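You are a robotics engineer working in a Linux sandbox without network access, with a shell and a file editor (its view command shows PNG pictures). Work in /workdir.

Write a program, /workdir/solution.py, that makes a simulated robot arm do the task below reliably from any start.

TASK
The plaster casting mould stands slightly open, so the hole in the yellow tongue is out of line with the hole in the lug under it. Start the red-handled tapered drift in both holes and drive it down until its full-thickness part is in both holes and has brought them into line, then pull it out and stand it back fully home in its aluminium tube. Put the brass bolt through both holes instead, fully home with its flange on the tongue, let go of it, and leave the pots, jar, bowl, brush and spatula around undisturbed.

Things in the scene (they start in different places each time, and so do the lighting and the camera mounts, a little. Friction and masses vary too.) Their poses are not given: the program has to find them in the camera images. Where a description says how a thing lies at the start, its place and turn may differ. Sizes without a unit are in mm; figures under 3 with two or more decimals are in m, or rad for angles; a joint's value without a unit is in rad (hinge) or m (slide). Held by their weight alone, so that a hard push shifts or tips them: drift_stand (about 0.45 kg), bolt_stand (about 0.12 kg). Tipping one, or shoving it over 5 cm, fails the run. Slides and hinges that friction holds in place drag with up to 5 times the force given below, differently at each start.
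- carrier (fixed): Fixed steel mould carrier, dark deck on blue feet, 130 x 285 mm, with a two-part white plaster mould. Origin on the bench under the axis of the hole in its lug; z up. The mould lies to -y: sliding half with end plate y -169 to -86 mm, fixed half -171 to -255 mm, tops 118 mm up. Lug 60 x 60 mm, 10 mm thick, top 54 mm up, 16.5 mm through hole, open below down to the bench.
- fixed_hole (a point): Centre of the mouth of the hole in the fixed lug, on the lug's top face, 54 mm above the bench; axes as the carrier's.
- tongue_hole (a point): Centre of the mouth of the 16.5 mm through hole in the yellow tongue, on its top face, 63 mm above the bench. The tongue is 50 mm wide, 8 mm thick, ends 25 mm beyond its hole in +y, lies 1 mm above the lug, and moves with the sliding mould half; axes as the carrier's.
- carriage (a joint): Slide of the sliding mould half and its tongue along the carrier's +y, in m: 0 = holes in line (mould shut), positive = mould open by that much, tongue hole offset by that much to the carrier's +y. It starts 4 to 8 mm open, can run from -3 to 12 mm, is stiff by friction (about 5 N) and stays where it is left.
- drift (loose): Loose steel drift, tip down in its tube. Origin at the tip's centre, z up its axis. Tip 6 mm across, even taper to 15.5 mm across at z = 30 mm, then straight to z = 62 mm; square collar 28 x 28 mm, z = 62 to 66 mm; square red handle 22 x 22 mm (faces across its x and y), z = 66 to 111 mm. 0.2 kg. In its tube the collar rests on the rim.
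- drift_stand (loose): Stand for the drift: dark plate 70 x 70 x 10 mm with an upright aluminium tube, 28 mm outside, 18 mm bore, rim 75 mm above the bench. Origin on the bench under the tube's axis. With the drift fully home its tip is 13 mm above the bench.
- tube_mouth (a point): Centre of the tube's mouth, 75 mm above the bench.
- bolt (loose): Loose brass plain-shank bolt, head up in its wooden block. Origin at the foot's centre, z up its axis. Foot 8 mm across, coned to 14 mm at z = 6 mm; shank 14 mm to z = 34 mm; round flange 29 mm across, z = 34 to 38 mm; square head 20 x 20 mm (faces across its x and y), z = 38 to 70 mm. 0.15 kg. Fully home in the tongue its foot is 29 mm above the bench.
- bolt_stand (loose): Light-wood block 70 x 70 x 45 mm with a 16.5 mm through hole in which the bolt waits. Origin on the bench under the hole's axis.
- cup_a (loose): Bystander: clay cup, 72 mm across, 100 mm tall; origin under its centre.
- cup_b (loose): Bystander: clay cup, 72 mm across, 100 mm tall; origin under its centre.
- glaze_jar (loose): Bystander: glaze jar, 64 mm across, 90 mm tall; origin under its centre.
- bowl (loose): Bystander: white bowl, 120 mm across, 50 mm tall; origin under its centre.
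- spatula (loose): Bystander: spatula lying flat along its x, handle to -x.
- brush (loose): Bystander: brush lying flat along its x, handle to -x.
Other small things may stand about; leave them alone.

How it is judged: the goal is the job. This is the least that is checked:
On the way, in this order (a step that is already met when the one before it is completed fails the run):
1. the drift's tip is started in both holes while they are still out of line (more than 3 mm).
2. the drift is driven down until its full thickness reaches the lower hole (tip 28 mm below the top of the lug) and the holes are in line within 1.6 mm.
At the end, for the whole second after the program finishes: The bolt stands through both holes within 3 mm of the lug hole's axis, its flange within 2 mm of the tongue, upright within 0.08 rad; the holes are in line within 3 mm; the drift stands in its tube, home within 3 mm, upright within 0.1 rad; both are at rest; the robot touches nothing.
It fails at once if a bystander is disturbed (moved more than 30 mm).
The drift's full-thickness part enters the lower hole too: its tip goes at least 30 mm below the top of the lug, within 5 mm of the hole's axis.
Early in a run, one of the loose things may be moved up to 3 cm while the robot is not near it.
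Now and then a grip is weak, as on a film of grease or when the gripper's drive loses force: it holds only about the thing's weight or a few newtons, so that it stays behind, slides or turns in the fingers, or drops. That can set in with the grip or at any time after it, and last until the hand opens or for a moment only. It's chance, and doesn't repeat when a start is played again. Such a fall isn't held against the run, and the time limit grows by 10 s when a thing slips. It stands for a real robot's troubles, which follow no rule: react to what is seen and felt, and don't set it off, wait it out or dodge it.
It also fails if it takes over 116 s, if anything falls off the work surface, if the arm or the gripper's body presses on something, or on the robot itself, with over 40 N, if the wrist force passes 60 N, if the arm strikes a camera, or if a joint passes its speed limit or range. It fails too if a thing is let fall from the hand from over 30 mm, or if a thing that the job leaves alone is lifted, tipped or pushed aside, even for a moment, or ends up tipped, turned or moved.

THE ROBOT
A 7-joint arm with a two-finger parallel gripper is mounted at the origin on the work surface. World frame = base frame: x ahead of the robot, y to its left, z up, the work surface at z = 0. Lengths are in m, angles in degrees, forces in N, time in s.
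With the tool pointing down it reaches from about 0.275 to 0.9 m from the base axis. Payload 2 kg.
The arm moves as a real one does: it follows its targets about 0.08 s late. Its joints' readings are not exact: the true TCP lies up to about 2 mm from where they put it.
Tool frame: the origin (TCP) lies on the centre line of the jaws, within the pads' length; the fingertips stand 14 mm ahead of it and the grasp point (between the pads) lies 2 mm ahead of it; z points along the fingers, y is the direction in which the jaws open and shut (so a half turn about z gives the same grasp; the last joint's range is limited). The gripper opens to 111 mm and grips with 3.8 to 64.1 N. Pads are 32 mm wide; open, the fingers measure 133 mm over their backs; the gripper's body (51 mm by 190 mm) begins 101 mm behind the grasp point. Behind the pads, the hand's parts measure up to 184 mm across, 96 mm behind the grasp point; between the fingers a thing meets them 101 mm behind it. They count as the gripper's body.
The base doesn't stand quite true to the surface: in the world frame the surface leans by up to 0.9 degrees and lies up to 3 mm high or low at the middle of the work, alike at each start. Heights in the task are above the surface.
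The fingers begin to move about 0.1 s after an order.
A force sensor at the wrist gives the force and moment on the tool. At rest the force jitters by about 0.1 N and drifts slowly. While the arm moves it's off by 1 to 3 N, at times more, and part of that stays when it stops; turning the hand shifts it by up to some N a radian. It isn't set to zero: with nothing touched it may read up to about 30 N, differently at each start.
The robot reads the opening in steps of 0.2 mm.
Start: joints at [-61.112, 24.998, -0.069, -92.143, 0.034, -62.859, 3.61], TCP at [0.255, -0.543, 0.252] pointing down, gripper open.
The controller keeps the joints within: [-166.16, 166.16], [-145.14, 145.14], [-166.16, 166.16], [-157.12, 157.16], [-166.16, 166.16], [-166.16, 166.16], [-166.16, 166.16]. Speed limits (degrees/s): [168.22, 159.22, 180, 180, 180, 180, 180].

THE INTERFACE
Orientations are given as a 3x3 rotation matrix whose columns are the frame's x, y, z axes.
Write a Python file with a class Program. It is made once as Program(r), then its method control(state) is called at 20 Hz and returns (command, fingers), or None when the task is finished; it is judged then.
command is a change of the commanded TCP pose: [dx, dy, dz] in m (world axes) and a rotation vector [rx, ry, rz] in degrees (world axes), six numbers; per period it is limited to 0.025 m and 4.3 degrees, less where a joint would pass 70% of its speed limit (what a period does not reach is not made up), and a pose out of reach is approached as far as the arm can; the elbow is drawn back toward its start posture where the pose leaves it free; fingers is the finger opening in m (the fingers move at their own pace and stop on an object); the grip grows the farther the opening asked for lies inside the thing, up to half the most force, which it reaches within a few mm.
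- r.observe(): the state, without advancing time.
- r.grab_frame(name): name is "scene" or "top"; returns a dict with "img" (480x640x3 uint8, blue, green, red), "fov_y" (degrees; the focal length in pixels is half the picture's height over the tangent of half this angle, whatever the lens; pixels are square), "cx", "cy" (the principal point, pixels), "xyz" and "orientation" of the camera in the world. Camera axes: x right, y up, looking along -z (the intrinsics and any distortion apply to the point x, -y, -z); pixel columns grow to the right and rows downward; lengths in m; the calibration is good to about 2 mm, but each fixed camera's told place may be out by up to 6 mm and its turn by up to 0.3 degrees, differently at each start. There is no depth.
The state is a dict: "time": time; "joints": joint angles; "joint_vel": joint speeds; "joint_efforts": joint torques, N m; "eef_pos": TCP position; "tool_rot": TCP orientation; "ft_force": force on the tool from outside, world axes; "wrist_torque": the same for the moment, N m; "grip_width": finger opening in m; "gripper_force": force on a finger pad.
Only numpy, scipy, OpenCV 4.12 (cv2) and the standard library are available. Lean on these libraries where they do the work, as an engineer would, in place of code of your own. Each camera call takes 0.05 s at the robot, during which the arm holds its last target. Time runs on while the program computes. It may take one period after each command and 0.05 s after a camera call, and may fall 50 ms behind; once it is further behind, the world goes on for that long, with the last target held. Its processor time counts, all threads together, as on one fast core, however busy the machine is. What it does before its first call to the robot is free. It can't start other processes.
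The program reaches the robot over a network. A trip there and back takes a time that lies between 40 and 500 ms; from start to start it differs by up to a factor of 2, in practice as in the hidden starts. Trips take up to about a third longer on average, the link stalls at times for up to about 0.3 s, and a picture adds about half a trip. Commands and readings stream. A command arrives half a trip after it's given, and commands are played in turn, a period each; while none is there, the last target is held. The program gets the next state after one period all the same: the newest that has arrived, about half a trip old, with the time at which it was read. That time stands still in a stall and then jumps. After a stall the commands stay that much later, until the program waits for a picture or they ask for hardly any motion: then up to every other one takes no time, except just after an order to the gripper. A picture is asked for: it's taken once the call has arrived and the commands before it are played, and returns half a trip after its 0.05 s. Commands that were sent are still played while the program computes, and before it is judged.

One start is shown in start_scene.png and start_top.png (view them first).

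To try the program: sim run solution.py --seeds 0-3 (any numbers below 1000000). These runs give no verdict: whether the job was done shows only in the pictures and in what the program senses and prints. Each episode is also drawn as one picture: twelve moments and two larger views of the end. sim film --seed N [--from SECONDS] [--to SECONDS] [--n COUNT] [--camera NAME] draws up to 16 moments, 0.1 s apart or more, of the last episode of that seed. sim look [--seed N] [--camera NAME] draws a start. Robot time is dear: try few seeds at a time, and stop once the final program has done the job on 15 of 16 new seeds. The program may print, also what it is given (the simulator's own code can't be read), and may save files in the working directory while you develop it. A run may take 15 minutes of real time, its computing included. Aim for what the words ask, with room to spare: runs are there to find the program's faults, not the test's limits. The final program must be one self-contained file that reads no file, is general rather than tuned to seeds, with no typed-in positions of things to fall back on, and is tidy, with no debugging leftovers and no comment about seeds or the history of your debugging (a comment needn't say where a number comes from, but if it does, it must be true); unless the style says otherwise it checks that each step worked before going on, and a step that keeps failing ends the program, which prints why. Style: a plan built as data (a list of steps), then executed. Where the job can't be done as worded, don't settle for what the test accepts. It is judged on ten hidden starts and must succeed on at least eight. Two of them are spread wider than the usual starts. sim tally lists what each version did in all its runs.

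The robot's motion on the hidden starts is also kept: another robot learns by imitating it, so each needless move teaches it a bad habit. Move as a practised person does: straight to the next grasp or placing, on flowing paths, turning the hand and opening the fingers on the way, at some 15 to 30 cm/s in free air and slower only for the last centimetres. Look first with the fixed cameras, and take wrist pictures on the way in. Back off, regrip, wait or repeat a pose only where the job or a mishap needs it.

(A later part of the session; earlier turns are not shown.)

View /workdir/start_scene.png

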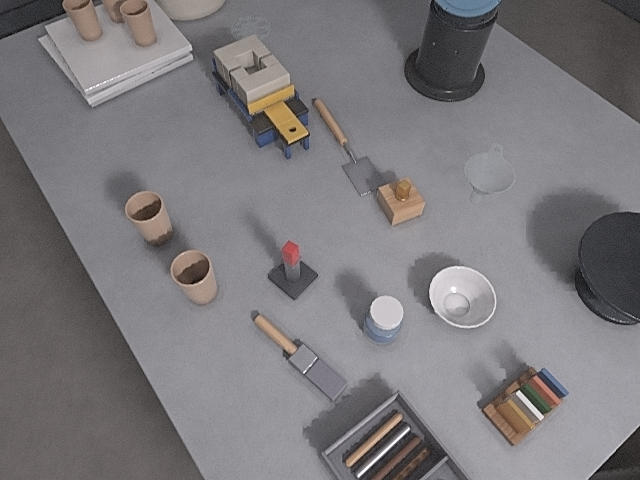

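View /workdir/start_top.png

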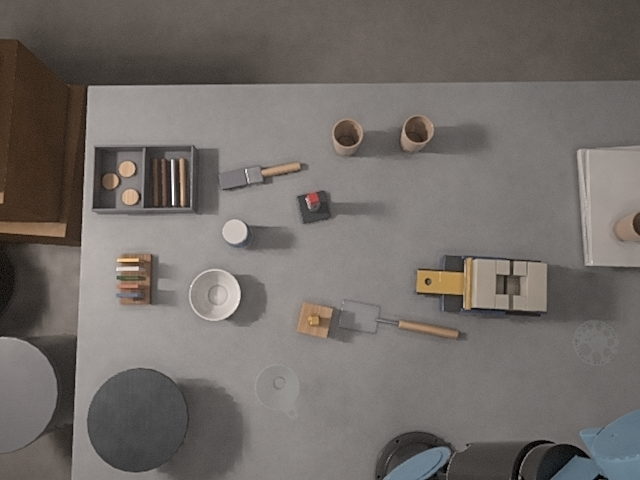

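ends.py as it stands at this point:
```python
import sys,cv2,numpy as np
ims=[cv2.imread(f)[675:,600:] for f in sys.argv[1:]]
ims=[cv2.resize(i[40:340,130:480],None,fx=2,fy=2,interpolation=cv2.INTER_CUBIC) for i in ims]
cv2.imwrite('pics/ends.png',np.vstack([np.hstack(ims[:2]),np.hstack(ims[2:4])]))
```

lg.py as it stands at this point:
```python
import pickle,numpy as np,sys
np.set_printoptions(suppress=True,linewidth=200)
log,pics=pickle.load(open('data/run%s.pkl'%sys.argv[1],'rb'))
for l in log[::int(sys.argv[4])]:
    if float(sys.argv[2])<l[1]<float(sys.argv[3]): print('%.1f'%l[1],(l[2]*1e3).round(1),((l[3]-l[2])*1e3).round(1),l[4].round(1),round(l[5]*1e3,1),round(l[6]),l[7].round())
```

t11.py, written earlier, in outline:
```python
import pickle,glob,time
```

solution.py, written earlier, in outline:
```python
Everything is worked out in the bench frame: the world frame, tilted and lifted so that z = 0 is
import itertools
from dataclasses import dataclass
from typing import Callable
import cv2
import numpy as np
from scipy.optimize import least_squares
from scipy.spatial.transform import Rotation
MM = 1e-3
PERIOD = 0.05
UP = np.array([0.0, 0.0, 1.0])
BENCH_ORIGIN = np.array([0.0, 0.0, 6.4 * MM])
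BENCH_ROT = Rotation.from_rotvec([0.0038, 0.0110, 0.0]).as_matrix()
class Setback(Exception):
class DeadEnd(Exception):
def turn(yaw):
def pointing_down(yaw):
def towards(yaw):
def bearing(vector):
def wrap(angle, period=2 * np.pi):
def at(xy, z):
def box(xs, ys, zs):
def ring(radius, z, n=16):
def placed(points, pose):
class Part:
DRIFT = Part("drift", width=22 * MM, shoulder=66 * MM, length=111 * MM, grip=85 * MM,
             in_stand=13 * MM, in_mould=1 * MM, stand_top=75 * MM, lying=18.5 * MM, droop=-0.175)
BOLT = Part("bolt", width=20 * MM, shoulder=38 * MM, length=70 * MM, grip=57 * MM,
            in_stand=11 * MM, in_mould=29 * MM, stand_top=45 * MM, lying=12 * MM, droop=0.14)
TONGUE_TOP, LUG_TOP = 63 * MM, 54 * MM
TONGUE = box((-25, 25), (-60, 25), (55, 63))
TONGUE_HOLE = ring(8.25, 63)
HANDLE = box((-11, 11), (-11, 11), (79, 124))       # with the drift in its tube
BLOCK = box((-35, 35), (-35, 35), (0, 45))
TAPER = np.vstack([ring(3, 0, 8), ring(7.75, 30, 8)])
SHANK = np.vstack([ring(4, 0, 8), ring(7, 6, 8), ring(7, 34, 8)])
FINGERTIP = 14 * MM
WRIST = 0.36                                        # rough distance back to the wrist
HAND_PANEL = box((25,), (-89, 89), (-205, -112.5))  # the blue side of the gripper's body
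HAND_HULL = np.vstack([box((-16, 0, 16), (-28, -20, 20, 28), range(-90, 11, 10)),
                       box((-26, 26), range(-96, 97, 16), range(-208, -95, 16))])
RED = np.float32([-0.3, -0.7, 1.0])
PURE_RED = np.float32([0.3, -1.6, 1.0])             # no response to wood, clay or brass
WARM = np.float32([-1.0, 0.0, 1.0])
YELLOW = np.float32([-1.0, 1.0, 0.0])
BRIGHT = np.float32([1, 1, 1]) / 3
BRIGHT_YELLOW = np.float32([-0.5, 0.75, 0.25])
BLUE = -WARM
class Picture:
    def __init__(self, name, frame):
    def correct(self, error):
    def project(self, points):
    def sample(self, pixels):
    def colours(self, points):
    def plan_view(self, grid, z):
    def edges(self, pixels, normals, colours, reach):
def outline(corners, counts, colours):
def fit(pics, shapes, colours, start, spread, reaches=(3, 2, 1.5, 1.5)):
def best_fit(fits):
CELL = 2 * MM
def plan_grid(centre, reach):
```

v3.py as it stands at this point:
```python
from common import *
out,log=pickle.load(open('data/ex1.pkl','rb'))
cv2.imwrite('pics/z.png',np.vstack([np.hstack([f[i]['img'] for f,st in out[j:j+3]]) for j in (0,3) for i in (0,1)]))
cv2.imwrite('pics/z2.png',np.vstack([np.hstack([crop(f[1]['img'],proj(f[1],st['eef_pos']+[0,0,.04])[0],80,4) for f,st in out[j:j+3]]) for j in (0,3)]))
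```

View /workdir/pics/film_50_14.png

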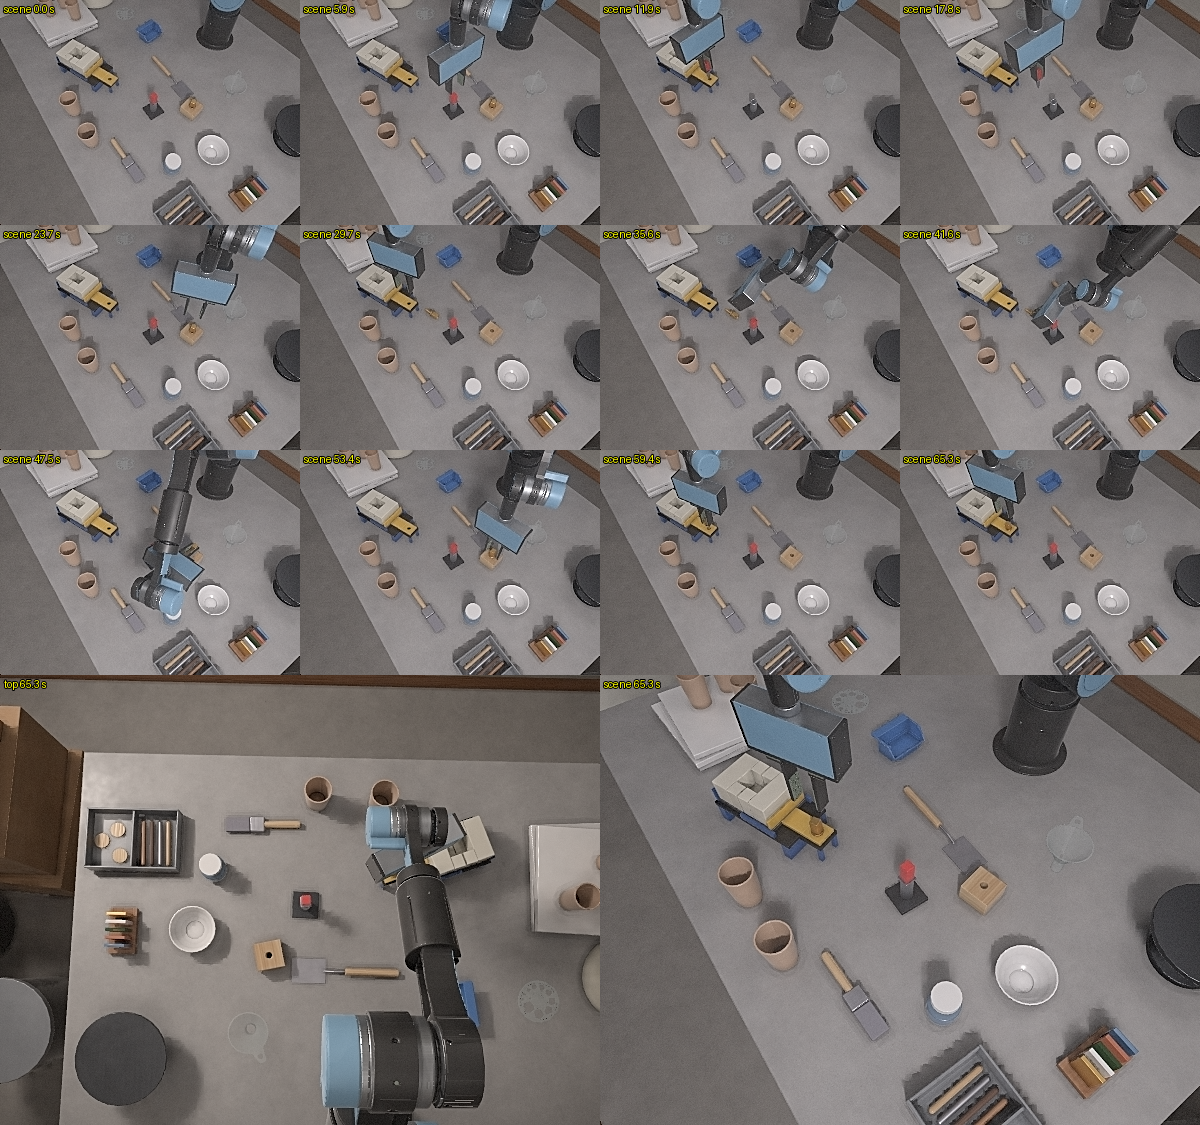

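```bash
cd /workdir && python3 -m pyflakes solution.py 2>&1 | head; sim run solution.py --seeds 200-203 | grep -v drawn; python3 ends.py $(ls -t pics/film_*_20[0-3].png | head -4 | sort)
```

View /workdir/pics/ends.png

```text
seed 200: ran (34.45 s, 0.21 s of it while the program computed)
  peaks (forces smoothed over 0.04 s; joint_speed as a share of its limit): {'wrist_N': 15.53, 'joint_speed': 0.16}
  printed:
    done after 33.0 s
seed 201: ran (35.9 s, 0.22 s of it while the program computed)
  peaks (forces smoothed over 0.04 s; joint_speed as a share of its limit): {'wrist_N': 21.76, 'joint_speed': 0.33}
  printed:
    done after 34.4 s
seed 202: ran (39.38 s, 0.23 s of it while the program computed)
  peaks (forces smoothed over 0.04 s; joint_speed as a share of its limit): {'wrist_N': 16.37, 'joint_speed': 0.32}
  printed:
    done after 37.9 s
seed 203: ran (35.78 s, 0.25 s of it while the program computed)
  peaks (forces smoothed over 0.04 s; joint_speed as a share of its limit): {'wrist_N': 21.51, 'joint_speed': 0.29}
  printed:
    done after 34.3 s
4 run
```

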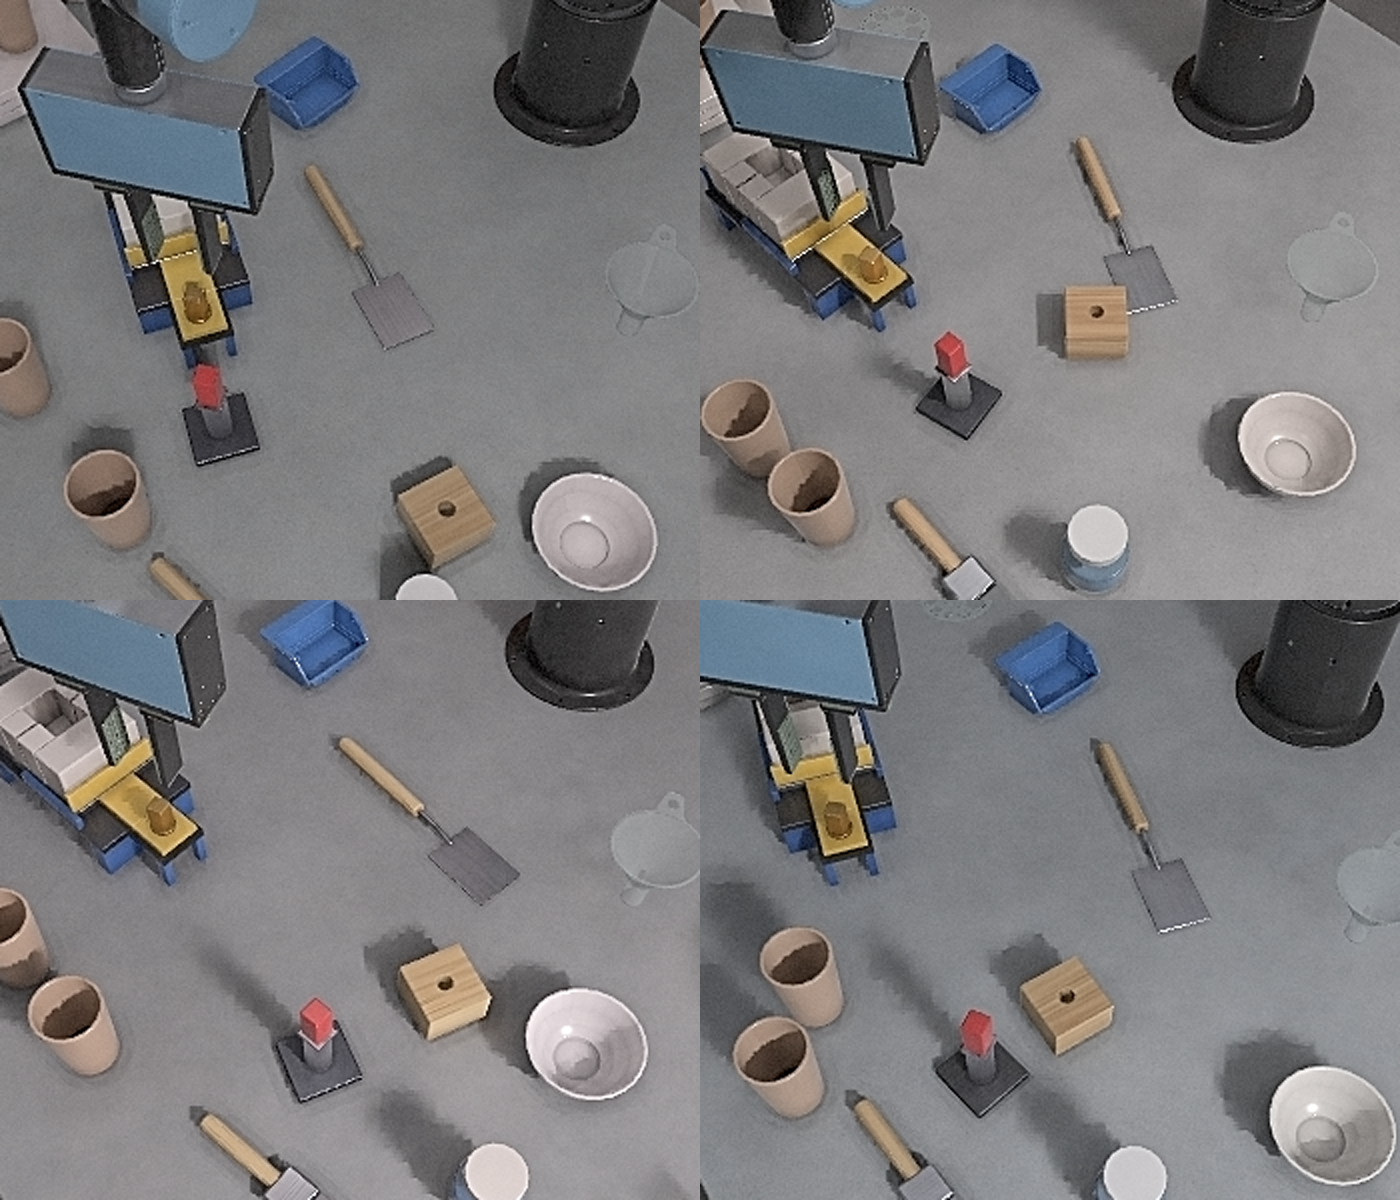

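```bash
cd /workdir && sim run solution.py --seeds 204-207 | grep -v drawn; python3 ends.py $(ls -t pics/film_*_20[4-7].png | head -4 | sort); sim tally | tail -1
```

View /workdir/pics/ends.png

```text
seed 204: ran (37.06 s, 0.21 s of it while the program computed)
  peaks (forces smoothed over 0.04 s; joint_speed as a share of its limit): {'wrist_N': 24.42, 'joint_speed': 0.36}
  printed:
    done after 35.5 s
seed 205: ran (37.56 s, 0.23 s of it while the program computed)
  peaks (forces smoothed over 0.04 s; joint_speed as a share of its limit): {'wrist_N': 17.07, 'joint_speed': 0.31}
  printed:
    done after 36.1 s
seed 206: ran (35.69 s, 0.2 s of it while the program computed)
  peaks (forces smoothed over 0.04 s; joint_speed as a share of its limit): {'wrist_N': 18.9, 'joint_speed': 0.35}
  printed:
    done after 34.2 s
seed 207: ran (41.63 s, 0.21 s of it while the program computed)
  peaks (forces smoothed over 0.04 s; joint_speed as a share of its limit): {'wrist_N': 44.17, 'joint_speed': 0.21}
  printed:
    23.0 s, stand the drift in its tube: the drift did not come home
    27.2 s, stand the drift in its tube: the drift did not come home
    31.4 s, stand the drift in its tube: the drift did not come home
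    35.7 s, stand the drift in its tube: the drift did not come home
    39.9 s, stand the drift in its tube: the drift did not come home
    stopping, could not stand the drift in its tube: it failed 5 times
4 run
version 21, solution.py as it stands: 8 runs, on seeds 200-207; peak wrist force 44 N, highest fall 0 mm, largest shift of a thing to be left alone 4 mm
```

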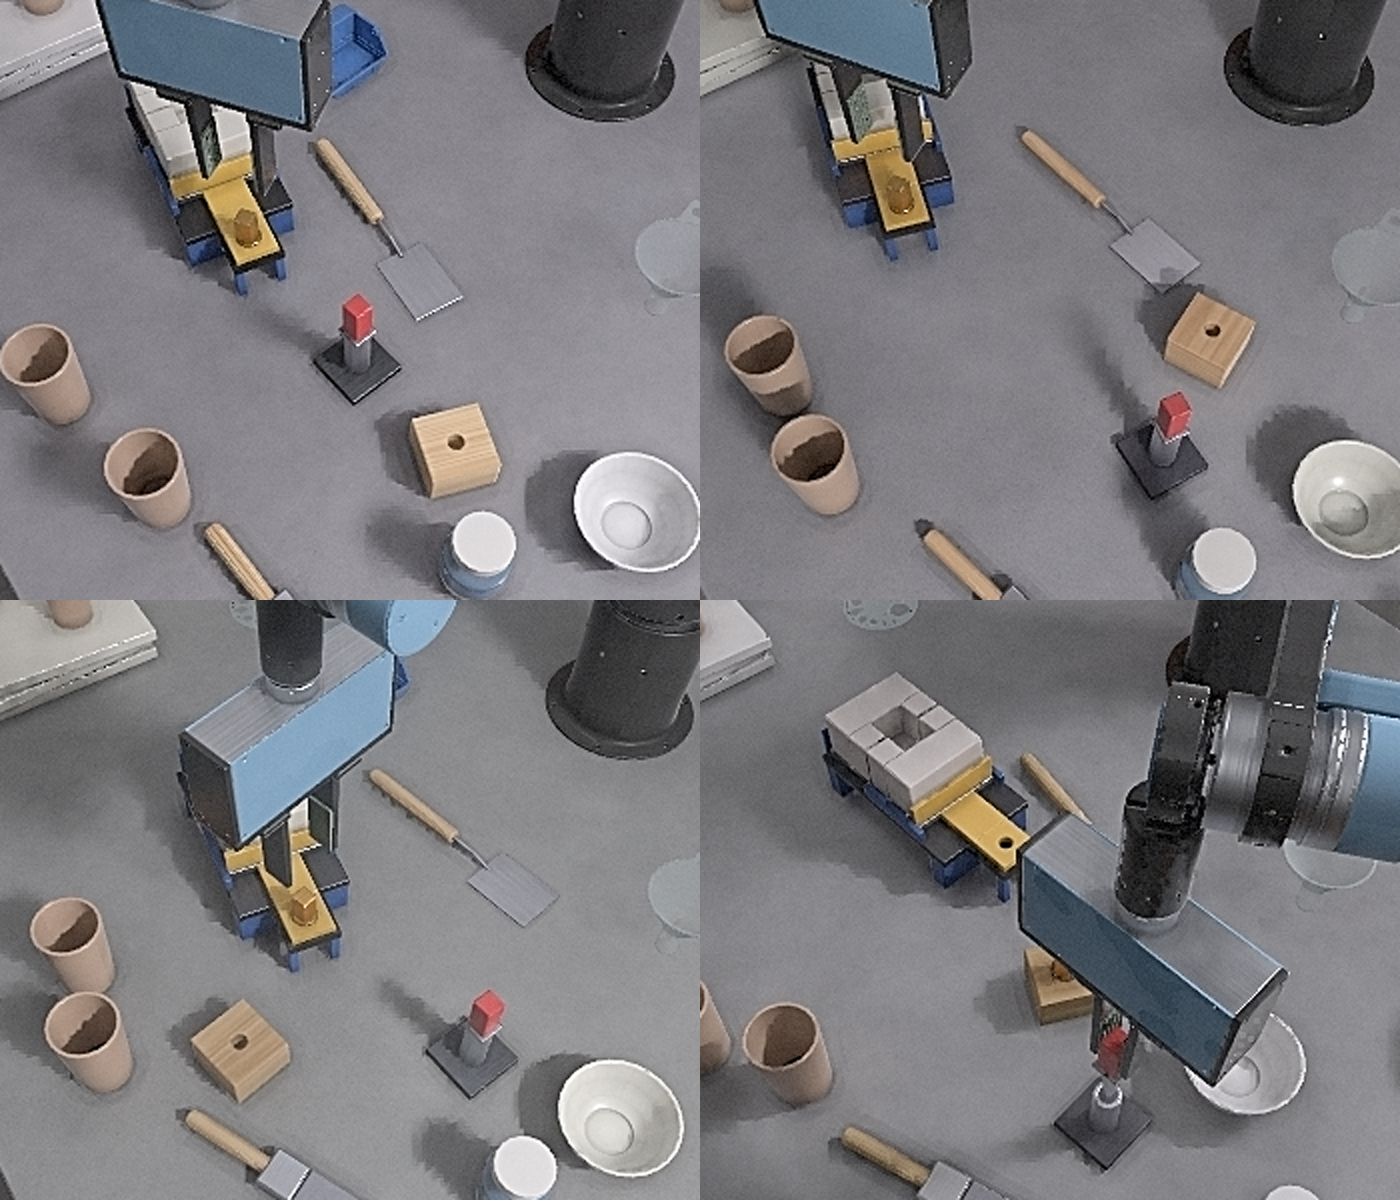

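```bash
cd /workdir && sim film --seed 207 --from 18 --to 28 --n 16 --camera scene; cat solution.py hook.py > dev.py; echo "INJ=[]" >> dev.py; sim run dev.py --seeds 207; python3 lg.py 021 5 28 3 | cut -c1-80
```

```text
picture: /workdir/pics/part_9_207.png
seed 207: ran (37.55 s, 0.28 s of it while the program computed)
  peaks (forces smoothed over 0.04 s; joint_speed as a share of its limit): {'wrist_N': 22.59, 'joint_speed': 0.47}
  printed:
    done after 36.0 s
    data/run021.pkl
seed 207 drawn, picture: /workdir/pics/film_59_207.png
1 run
5.0 [526.  278.7 173.9] [25.7 75.8 -8.9] [-0.6  2.5  0. ] 50.1 0 [  16.   26.   
5.9 [551.7 353.8 166.7] [ 0.1  0.9 -1.9] [-0.4  1.8 -0.3] 50.1 0 [  17.   27.   
6.1 [551.6 353.7 165.8] [ 7.8  7.1 -7. ] [-0.5  1.5 -0.5] 50.1 0 [ 23.  33.  18.
6.2 [551.5 354.2 165.5] [ 18.8  15.5 -25.6] [-0.5  1.4 -0.2] 50.1 0 [ 23.  33.  
6.3 [551.5 354.4 165.5] [ 20.1  16.3 -49.3] [-0.6  1.3 -0.3] 50.1 0 [ 23.  33.  
6.5 [556.  357.2 164.4] [ 15.6  13.6 -61.9] [-1.1  1.1  0.2] 50.1 0 [ 24.  33.  
6.5 [558.6 359.  163. ] [ 13.1  11.7 -64.9] [-0.4  1.7  0.1] 50.1 0 [ 24.  33.  
6.8 [571.3 372.  124.6] [  0.3  -1.3 -26.6] [-0.2  2.4 -0.8] 50.1 0 [ 26.  38.  
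6.9 [570.5 369.8 105.9] [ 1.1  0.9 -7.9] [-1.1  1.2 -0.8] 50.1 0 [ 26.  39.  15.
7.1 [571.6 370.6  99.9] [ 0.   0.2 -1.9] [-0.3  1.7  0. ] 50.1 0 [ 27.  39.  14.
7.2 [571.2 370.2  98.8] [ 0.4  0.5 -0.8] [-0.8  1.4 -0.4] 50.1 0 [ 27.  39.  13.
7.4 [571.7 370.6  99.2] [-0.1  0.2 -1. ] [-0.2  1.1  0.4] 23.0 1 [ 28.  40.  13.
7.5 [571.9 370.7  99.2] [-0.3  0.1  5.6] [-1.4  0.7  3.7] 21.9 32 [ 28.  40.  12
7.7 [572.  370.7  99.2] [-0.4 -0.  26.8] [-1.6  0.6  5.7] 21.9 32 [ 28.  40.  12
7.8 [572.  370.7  99.2] [-0.4  0.  54.5] [-1.4  0.8  5.5] 21.9 32 [ 29.  40.  11
8.0 [571.5 370.8  99.4] [-0.4 -1.6 81. ] [-0.5  1.2 -2.5] 21.9 32 [ 29.  40.  11
8.1 [570.4 370.1 105.8] [ -6.2 -18.2  91.2] [-1.1  1.5 -1.9] 21.9 32 [ 29.  39. 
8.3 [570.5 370.1 127.7] [-20.9 -56.2  72.3] [-1.3  1.5 -3.5] 21.9 32 [ 29.  38. 
8.4 [571.7 370.7 151.5] [-38.7 -99.3  48.5] [ 0.3  1.9 -2.6] 21.9 32 [ 29.  37. 
8.6 [571.1 369.5 183.4] [ -54.6 -140.7   16.6] [-0.3  3.3 -1.6] 21.9 32 [ 29.  3
8.7 [564.7 356.2 197.2] [ -64.8 -170.     2.8] [ 0.3  2.4 -1.1] 21.9 32 [ 29.  3
8.9 [552.3 324.8 200.4] [ -68.9 -181.1   -0.4] [ 0.1  1.  -0.9] 21.9 32 [ 28.  3
9.1 [531.2 268.4 201.4] [ -63.7 -165.7   -2.3] [-0.2  2.1 -1.9] 21.9 32 [ 26.  2
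9.2 [520.2 239.5 202. ] [ -62.6 -162.1  -13.1] [-0.   2.5 -2.2] 21.9 32 [  24.  
9.3 [500.8 191.  201.1] [ -45.  -118.2  -31.9] [-1.8  1.6 -2.3] 21.9 32 [  22.  
9.5 [483.4 145.6 201.4] [-27.6 -72.9 -42.5] [-2.2  1.9 -2.6] 21.9 32 [  19.   19
9.6 [471.7 115.3 201.3] [-15.9 -42.5 -43.3] [-0.8  0.7 -1.8] 21.9 32 [  17.   18
9.8 [458.2  77.2 193.9] [ -2.4  -4.5 -35.9] [-0.9 -0.  -1.7] 21.9 32 [  15.   17
10.7 [455.6  72.8 158.5] [ 0.4 -0.  -1.8] [-0.  -0.2  0.1] 21.9 32 [  15.   20. 
10.9 [455.7  72.8 158.6] [ 1.  -0.  -6.1] [ 0.1 -0.1  0.1] 21.9 32 [  15.   20. 
11.0 [455.7  72.8 158.6] [ 1.4 -0.2 -8.9] [ 0.2 -0.   0.2] 21.9 32 [  15.   20. 
11.0 [455.8  72.8 158.6] [ 1.5 -0.4 -9.7] [ 0.  -0.1  0.1] 21.9 32 [  15.   20. 
11.2 [457.1  72.6 157. ] [ 0.1 -0.3 -8.9] [ 0.2 -0.3  0.7] 21.9 32 [  15.   20. 
11.4 [457.6  72.6 150.8] [-0.3 -0.6 -3.3] [0.6 0.4 0.2] 21.9 32 [  15.   20.   -
11.5 [457.3  72.5 149.8] [-0.  -0.7 -3.1] [-0.1  0.2  0.4] 21.9 32 [  15.   21. 
11.7 [457.5  72.3 149.3] [-0.2 -0.7 -3.3] [0.2 0.2 0.4] 21.9 32 [  16.   21.   -
11.9 [457.3  72.1 148.4] [-0.  -0.6 -3.1] [0.2 0.2 0.1] 21.9 32 [  16.   21.   -
12.0 [457.2  72.  148. ] [ 0.1 -0.7 -3.4] [-0.   0.2  0.1] 21.9 32 [  16.   21. 
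12.2 [457.3  71.7 147. ] [ 0.1 -0.6 -3.2] [0.2 0.1 0.3] 21.9 32 [  16.   21.   -
12.3 [457.2  71.6 146.5] [ 0.1 -0.7 -3.5] [0.4 0.1 0.3] 21.9 32 [  16.   21.   -
12.5 [457.3  71.4 145.7] [ 0.1 -0.7 -3.4] [0.  0.2 0.3] 21.9 32 [  16.   21.   -
12.6 [457.3  71.2 144.9] [ 0.1 -0.7 -3.4] [0.2 0.2 0.1] 21.9 32 [  16.   21.   -
12.8 [457.3  71.  144.1] [ 0.1 -0.7 -3.2] [ 0.2 -0.   0.3] 21.9 32 [  16.   21. 
12.9 [457.3  70.8 143.5] [ 0.1 -0.7 -3.4] [0.1 0.3 0.1] 21.9 32 [  16.   21.   -
13.1 [457.3  70.6 142.8] [ 0.1 -0.6 -3.4] [ 0.2  0.1 -0.1] 21.9 32 [  16.   21. 
13.2 [457.4  70.5 141.9] [-0.  -0.4 -3.3] [0.5 0.3 0.2] 21.9 32 [  16.   22.   -
13.4 [457.5  70.4 141.3] [-0.1 -0.3 -3.5] [0.5 0.6 0.3] 21.9 32 [  16.   22.   -
13.6 [457.7  70.3 140.6] [-0.3 -0.2 -3.4] [0.6 1.4 0.6] 21.9 32 [  16.   22.   -
13.7 [457.7  70.3 139.8] [-0.3 -0.2 -3.5] [0.9 1.5 1. ] 21.9 32 [  16.   22.   -
13.9 [457.8  70.4 139. ] [-0.4 -0.3 -3.4] [1.4 2.2 1. ] 21.9 32 [  16.   22.   -
14.0 [457.8  70.4 138.4] [-0.4 -0.4 -3.9] [1.5 2.9 1.3] 21.9 32 [  16.   22.   -
14.1 [457.8  70.4 137.6] [-0.4 -0.6 -5.2] [1.8 3.9 1.3] 21.9 32 [  17.   22.   -
14.2 [457.8  70.5 137.1] [-0.4 -0.9 -6.9] [1.9 4.4 1.7] 21.9 32 [  17.   22.   -
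14.4 [457.8  70.5 136.3] [-0.3 -1.1 -8.3] [2.1 5.  2. ] 21.9 32 [  17.   22.   -
14.6 [457.9  70.6 135.2] [-0.4 -1.5 -9.4] [1.8 5.5 2.7] 21.9 32 [  17.   22.   -
14.7 [458.   70.7 133.8] [ -0.5  -1.8 -10.3] [2.  6.4 2.8] 21.9 32 [  17.   22. 
14.9 [458.4  70.9 130.8] [-0.9 -2.2 -9.5] [1.9 7.6 6.1] 21.9 32 [  17.   23.   -
15.1 [458.7  70.6 128.6] [-1.1 -2.2 -9.6] [2.1 6.9 6.2] 21.9 32 [  17.   23.   -
15.2 [458.7  70.4 126.6] [-1.2 -2.1 -9.8] [1.8 6.6 6.4] 21.9 32 [  17.   23.   -
15.3 [458.8  70.2 124.8] [ -1.2  -2.1 -10.3] [2.  6.4 6.4] 21.9 32 [  17.   23. 
15.4 [458.9  70.  123.4] [ -1.3  -2.1 -11.1] [2.3 6.  6.5] 21.9 32 [  17.   23. 
15.6 [458.9  69.7 121.4] [ -1.3  -2.1 -11.3] [2.4 5.4 7. ] 21.9 32 [  17.   24. 
15.8 [459.   69.2 117.7] [-1.4 -1.7 -9.9] [3.1 4.2 5. ] 21.9 32 [  17.   24.   -
15.9 [459.1  68.9 115.5] [ -1.4  -1.4 -10. ] [3.9 4.  5.7] 21.9 32 [  17.   24. 
16.1 [459.1  68.6 113.9] [ -1.5  -1.1 -10.7] [3.7 4.  5.6] 21.9 32 [  17.   24. 
16.2 [459.1  68.2 111.7] [ -1.5  -0.7 -10.8] [4.1 3.2 5.1] 21.9 32 [  17.   25. 
16.4 [459.1  67.9 109.4] [ -1.5  -0.4 -10.2] [4.7 3.  3.9] 21.9 32 [  17.   25. 
16.4 [459.1  67.9 109.4] [ -1.5  -0.4 -10.4] [4.7 3.  3.9] 21.9 32 [  17.   25. 
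16.6 [459.2  67.7 104.7] [-1.6 -0.2 -5.7] [4.9 2.8 4. ] 21.9 32 [  17.   25.   -
16.9 [459.2  67.7 102.8] [-1.6 -0.2 -3.8] [4.9 2.5 4.3] 21.9 32 [  17.   26.   -
17.0 [459.2  67.7 101.4] [-0.8 -0.1 -2.4] [4.8 2.3 4.2] 21.9 32 [  17.   26.   -
17.1 [459.3  67.6  99.7] [-0.   0.1  0.3] [5.4 3.2 3.8] 21.9 32 [  17.   26.   -
17.3 [459.2  67.6  99.6] [-0.   0.1 11.5] [5.4 4.4 3.5] 21.9 32 [  17.   26.   -
17.4 [459.2  67.5  99.6] [-0.   0.1 36.1] [5.2 4.9 3. ] 21.9 32 [  17.   26.   -
17.6 [459.4  67.6  99.4] [-0.1  0.1 63.9] [3.6 4.1 3.5] 21.9 32 [  17.   26.   -
17.7 [459.3  67.5  99.5] [ 1.5  4.6 88.4] [ 5.6  4.9 -4. ] 21.9 32 [  17.   26. 
17.8 [459.3  67.5 101. ] [10.7 29.2 98. ] [ 7.5  3.8 -4.9] 21.9 32 [  17.   26. 
17.9 [459.1  67.7 113. ] [25.7 68.9 87. ] [ 5.1  6.3 -3.3] 21.9 32 [  17.   25. 
18.2 [455.7  65.8 156.9] [ 44.4 112.   43.1] [-0.5 -0.4  0.2] 21.9 32 [  17.   2
18.3 [457.6  68.8 184.4] [ 57.8 150.4  15.6] [-0.1 -0.8  0.1] 21.9 32 [  18.   1
18.5 [468.9  93.8 200.3] [ 61.9 166.8  -0.3] [-0.9 -1.8  0.8] 21.9 32 [  20.   1
18.6 [478.7 120.9 201.2] [ 67.3 181.   -1.2] [0.5 0.2 1. ] 21.9 32 [  22.   20. 
18.7 [491.1 156.5 199.5] [ 69.8 185.2  -0.6] [ 1.1  0.1 -0.8] 21.9 32 [  24.   2
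18.9 [514.3 218.4 199.1] [ 55.7 147.9 -11.3] [ 0.7 -0.8 -0.7] 21.9 32 [  28.   2
19.1 [528.1 255.  199.1] [ 43.5 115.8 -25.8] [ 0.9  0.9 -0.7] 21.9 32 [ 30.  27.
19.2 [543.7 296.1 199. ] [ 27.9  74.6 -29. ] [ 0.9 -0.2 -0.2] 21.9 32 [ 32.  30.
19.4 [558.9 336.4 197.8] [ 12.7  34.3 -27.8] [ 0.8 -0.4  0.4] 21.9 32 [ 34.  33.
20.2 [571.5 370.2 170.8] [ 0.1  0.5 -1.4] [0.1 0.2 0.2] 21.9 32 [ 35.  37.   1. 
20.4 [571.7 370.4 171. ] [-0.1  0.4 -5.6] [ 0.1  0.3 -0.1] 21.9 32 [ 35.  37.   
20.5 [571.7 370.4 171. ] [ -0.1   0.3 -11.3] [-0.1 -0.  -0.1] 21.9 32 [ 35.  37.
20.6 [571.8 370.4 171.1] [ -0.2   0.3 -19.3] [-0.   0.1 -0.1] 21.9 32 [ 35.  37.
20.8 [572.  371.4 170.3] [ -0.4  -0.7 -28.8] [-0.1  0.2  0.2] 21.9 32 [ 35.  37.
21.0 [571.9 371.4 165.1] [ -0.3  -0.6 -33.9] [0.5 0.5 0.4] 21.9 32 [ 35.  37.   
21.2 [571.6 370.8 157.2] [ -0.   -0.  -36.2] [ 0.2 -0.4  0.5] 21.9 32 [ 35.  38.
21.3 [571.7 370.8 149.4] [ -0.1  -0.1 -38.8] [0.3 0.1 0.6] 21.9 32 [ 35.  38.   
21.4 [571.5 370.6 139.2] [  0.1   0.1 -36.4] [ 0.  -0.8  0.6] 21.9 32 [ 35.  39.
21.6 [571.5 370.6 127.1] [  0.1   0.1 -26. ] [ 0.1  0.5 -0.5] 21.9 32 [ 35.  40.
21.7 [571.6 370.7 119.8] [  0.    0.1 -19.5] [-0.4  0.3  0.1] 21.9 32 [ 35.  40.
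21.9 [571.5 370.6 108. ] [ 0.1  0.1 -8.4] [-0.9 -0.1  0.4] 21.9 32 [ 35.  41.   
22.0 [571.2 370.4 102. ] [ 0.4  0.3 -3.1] [ 0.  -0.1 -0.7] 21.9 32 [ 35.  41.   
22.2 [571.5 370.6 101. ] [ 0.1  0.1 -2.8] [-0.   0.2  0.4] 21.9 32 [ 35.  41.   
22.4 [571.7 370.7 100.7] [-0.1  0.  -2.7] [0.1 0.1 0.2] 21.9 32 [ 35.  41.   2. 
22.5 [571.7 370.8 100.5] [-0.1 -0.  -2.5] [0.  0.2 0.3] 21.9 32 [ 35.  41.   2. 
22.6 [571.7 370.8  99.6] [-0.1 -0.  -1.9] [-0.1 -0.1  0.3] 21.9 32 [ 35.  41.   
22.7 [571.7 370.7  99.2] [0. 0. 0.] [-1.3  0.3 10.6] 21.9 32 [ 35.  41.   2. -87
22.9 [571.8 370.8  99.2] [-0.1 -0.   0. ] [-1.3 -0.  10.8] 21.9 32 [ 35.  41.   
23.1 [571.9 370.8  99.2] [-0.2 -0.   0.2] [-1.7 -0.2 12.5] 21.9 32 [ 35.  41.   
23.2 [572.  370.8  99.2] [-0.3 -0.   6.2] [-1.6 -0.2 12.9] 21.9 32 [ 35.  41.   
23.3 [572.  370.8  99.2] [-0.3 -0.  25.8] [-1.  -0.3  8.7] 21.9 32 [ 35.  41.   
23.5 [572.  370.8  99.1] [-1.9 -3.3 48.6] [ 0.2 -0.   2.3] 47.9 0 [ 35.  41.   2
23.7 [571.8 370.7  99.1] [-10.3 -20.5  59. ] [ 0.3 -0.3  2.2] 49.8 0 [ 35.  41. 
23.8 [570.6 369.9 101. ] [-23.4 -48.1  58. ] [0.7 0.4 1.4] 50.1 0 [ 34.  41.   2
24.0 [571.2 370.3 129.2] [-38.6 -77.7  29.8] [1.1 0.2 3.1] 50.1 0 [ 34.  39.   2
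24.1 [570.7 368.  151. ] [ -52.7 -104.7    8. ] [0.5 0.8 3. ] 50.1 0 [ 34.  38. 
24.3 [559.1 346.2 161.2] [ -55.3 -111.2   -3. ] [0.1 1.  2. ] 50.1 0 [ 32.  35. 
24.5 [544.2 315.8 161.6] [-49.1 -98.2  -8. ] [0.5 0.1 2.6] 50.1 0 [ 30.  32.   5
24.6 [529.8 285.9 161.8] [-36.3 -71.5 -11.6] [-1.4 -0.1  2.8] 50.1 0 [ 27.  30. 
24.8 [515.2 256.7 161.6] [-21.7 -42.2 -11.6] [-0.7 -0.3  1.9] 50.1 0 [  25.   27
25.6 [493.2 215.  150.4] [ 0.4 -0.4 -0.7] [-0.7  0.5  2.3] 50.1 0 [  22.   25.  
25.7 [493.2 215.  150.4] [  3.6   2.9 -10.7] [-0.8  0.5  2.1] 50.1 0 [  22.   25
25.9 [493.5 214.5 150.4] [ 10.6  10.8 -34.7] [-0.5  0.2  2.2] 50.1 0 [  22.   25
26.0 [493.6 214.4 150.4] [ 13.7  14.3 -58.5] [-0.7  0.3  2. ] 50.1 0 [  22.   25
26.2 [495.6 215.1 147.8] [ 11.8  13.7 -72. ] [-1.   0.2  3.2] 50.1 0 [  23.   25
26.3 [499.4 218.8 138.6] [  8.   10.  -69.9] [-1.1 -0.5  3.4] 50.1 0 [  23.   26
26.5 [505.8 228.3 103.2] [  1.6   0.5 -35.2] [-0.2  0.3  1. ] 50.1 0 [  24.   30
26.6 [506.9 229.1  79.7] [  0.5  -0.3 -11.7] [-1.1  0.2  1.8] 50.1 0 [  24.   33
26.8 [507.2 228.3  70.8] [ 0.2  0.5 -2.8] [-0.6  0.1  1.8] 50.1 0 [  25.   33.  
26.9 [507.8 228.8  69.5] [-0.4  0.  -1.5] [-0.8  0.4  2.3] 50.1 0 [  25.   33.  
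27.1 [507.2 228.4  69.1] [ 0.2  0.4 -1.1] [-1.2  0.1  2.3] 43.7 0 [  25.   34.  
27.2 [507.5 228.6  68.9] [-0.1  0.2  0. ] [-1.3 -0.   5.9] 20.9 32 [  25.   34. 
27.4 [507.7 228.7  68.9] [-0.3  0.1 10.6] [-2.2 -0.2  8.5] 20.9 32 [  26.   34. 
27.5 [507.7 228.7  68.9] [-0.3  0.1 33.8] [-2.2 -0.3  8.5] 20.9 32 [  26.   34. 
27.6 [507.7 228.7  68.9] [-0.3  0.1 59.8] [-2.2 -0.2  8.6] 20.9 32 [  26.   34. 
27.8 [507.  228.7  69.3] [-0.1 -1.4 84.5] [-1.   0.6 -0.2] 20.9 32 [  26.   34. 
27.9 [505.7 228.   77.3] [ -4.1 -18.7  91.8] [-0.7  0.5 -1.7] 20.9 32 [  26.   3
```

View /workdir/pics/part_9_207.png

```bash
cd /workdir && ls pics/*207*; cat > t17.py <<'E'
import cv2,numpy as np,glob,pickle
import solution as S
f=sorted(glob.glob('pics/film_*_207.png'))[0]
a=cv2.imread(f)[675:,600:]
a=cv2.resize(a[230:330,300:370],None,fx=8,fy=8,interpolation=cv2.INTER_CUBIC)
log,pics=pickle.load(open('data/run021.pkl','rb'))
k=[i for i,p in enumerate(pics) if p[0].startswith('stand')][0]
b=cv2.resize(pics[k][2]['img'],(600,450),interpolation=cv2.INTER_AREA)
b=cv2.resize(b[230:330,300:370],None,fx=8,fy=8,interpolation=cv2.INTER_CUBIC)
cv2.imwrite('pics/z.png',np.hstack([a,b]))
import t11
for sv,tag,p,prev,tcp,rot in t11.replay('data/run021.pkl'):
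    for part in (t11.DRIFT,t11.BOLT):
        if part.name in tag and not tag.startswith('pick'): print(tag,(t11.seen_grip(p,part,tcp,rot)-part.grip)*1e3)
E
python3 t17.py
```

View /workdir/pics/z.png

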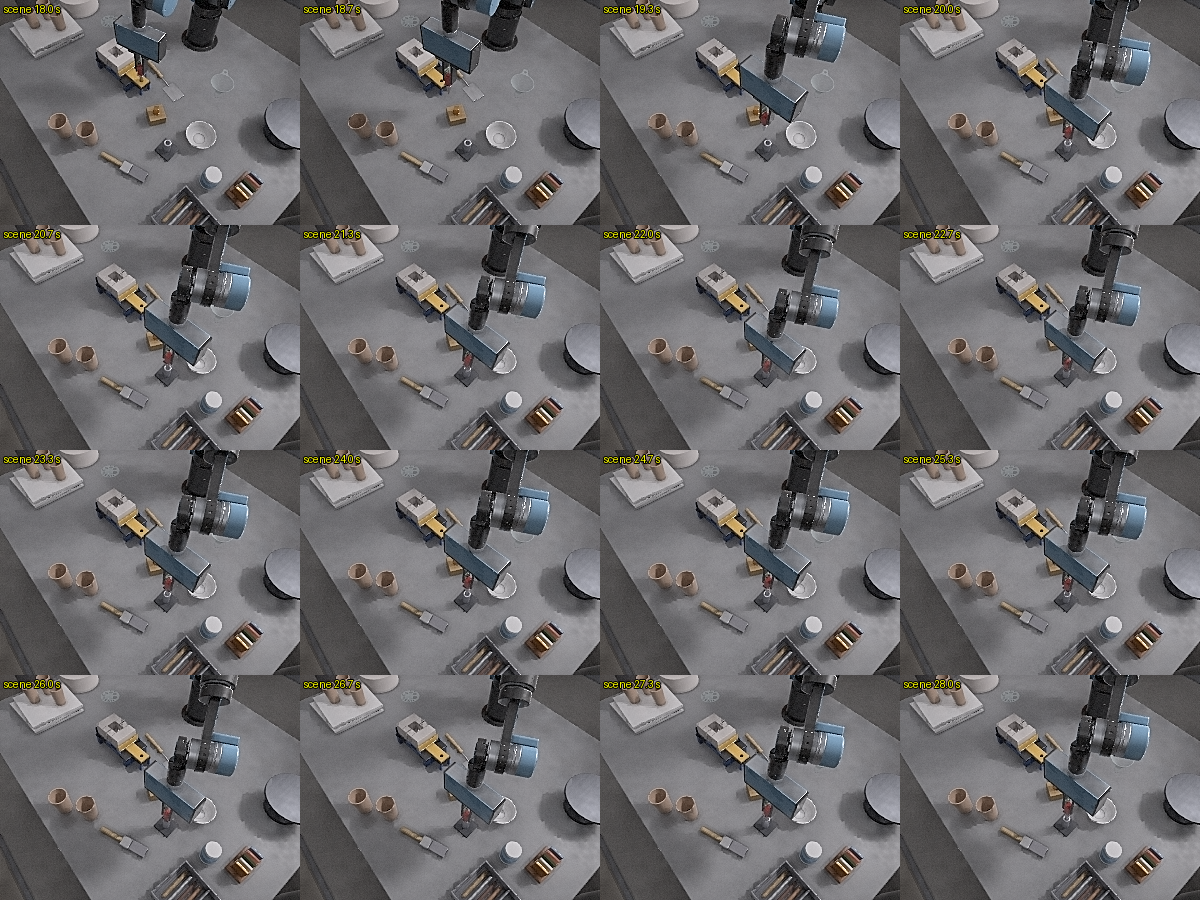

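```text
pics/film_58_207.png
pics/film_59_207.png
pics/part_9_207.png
line up the holes with the drift -1.0000000000000009
stand the drift in its tube -6.500000000000005
put the bolt through both holes -2.9999999999999956
```

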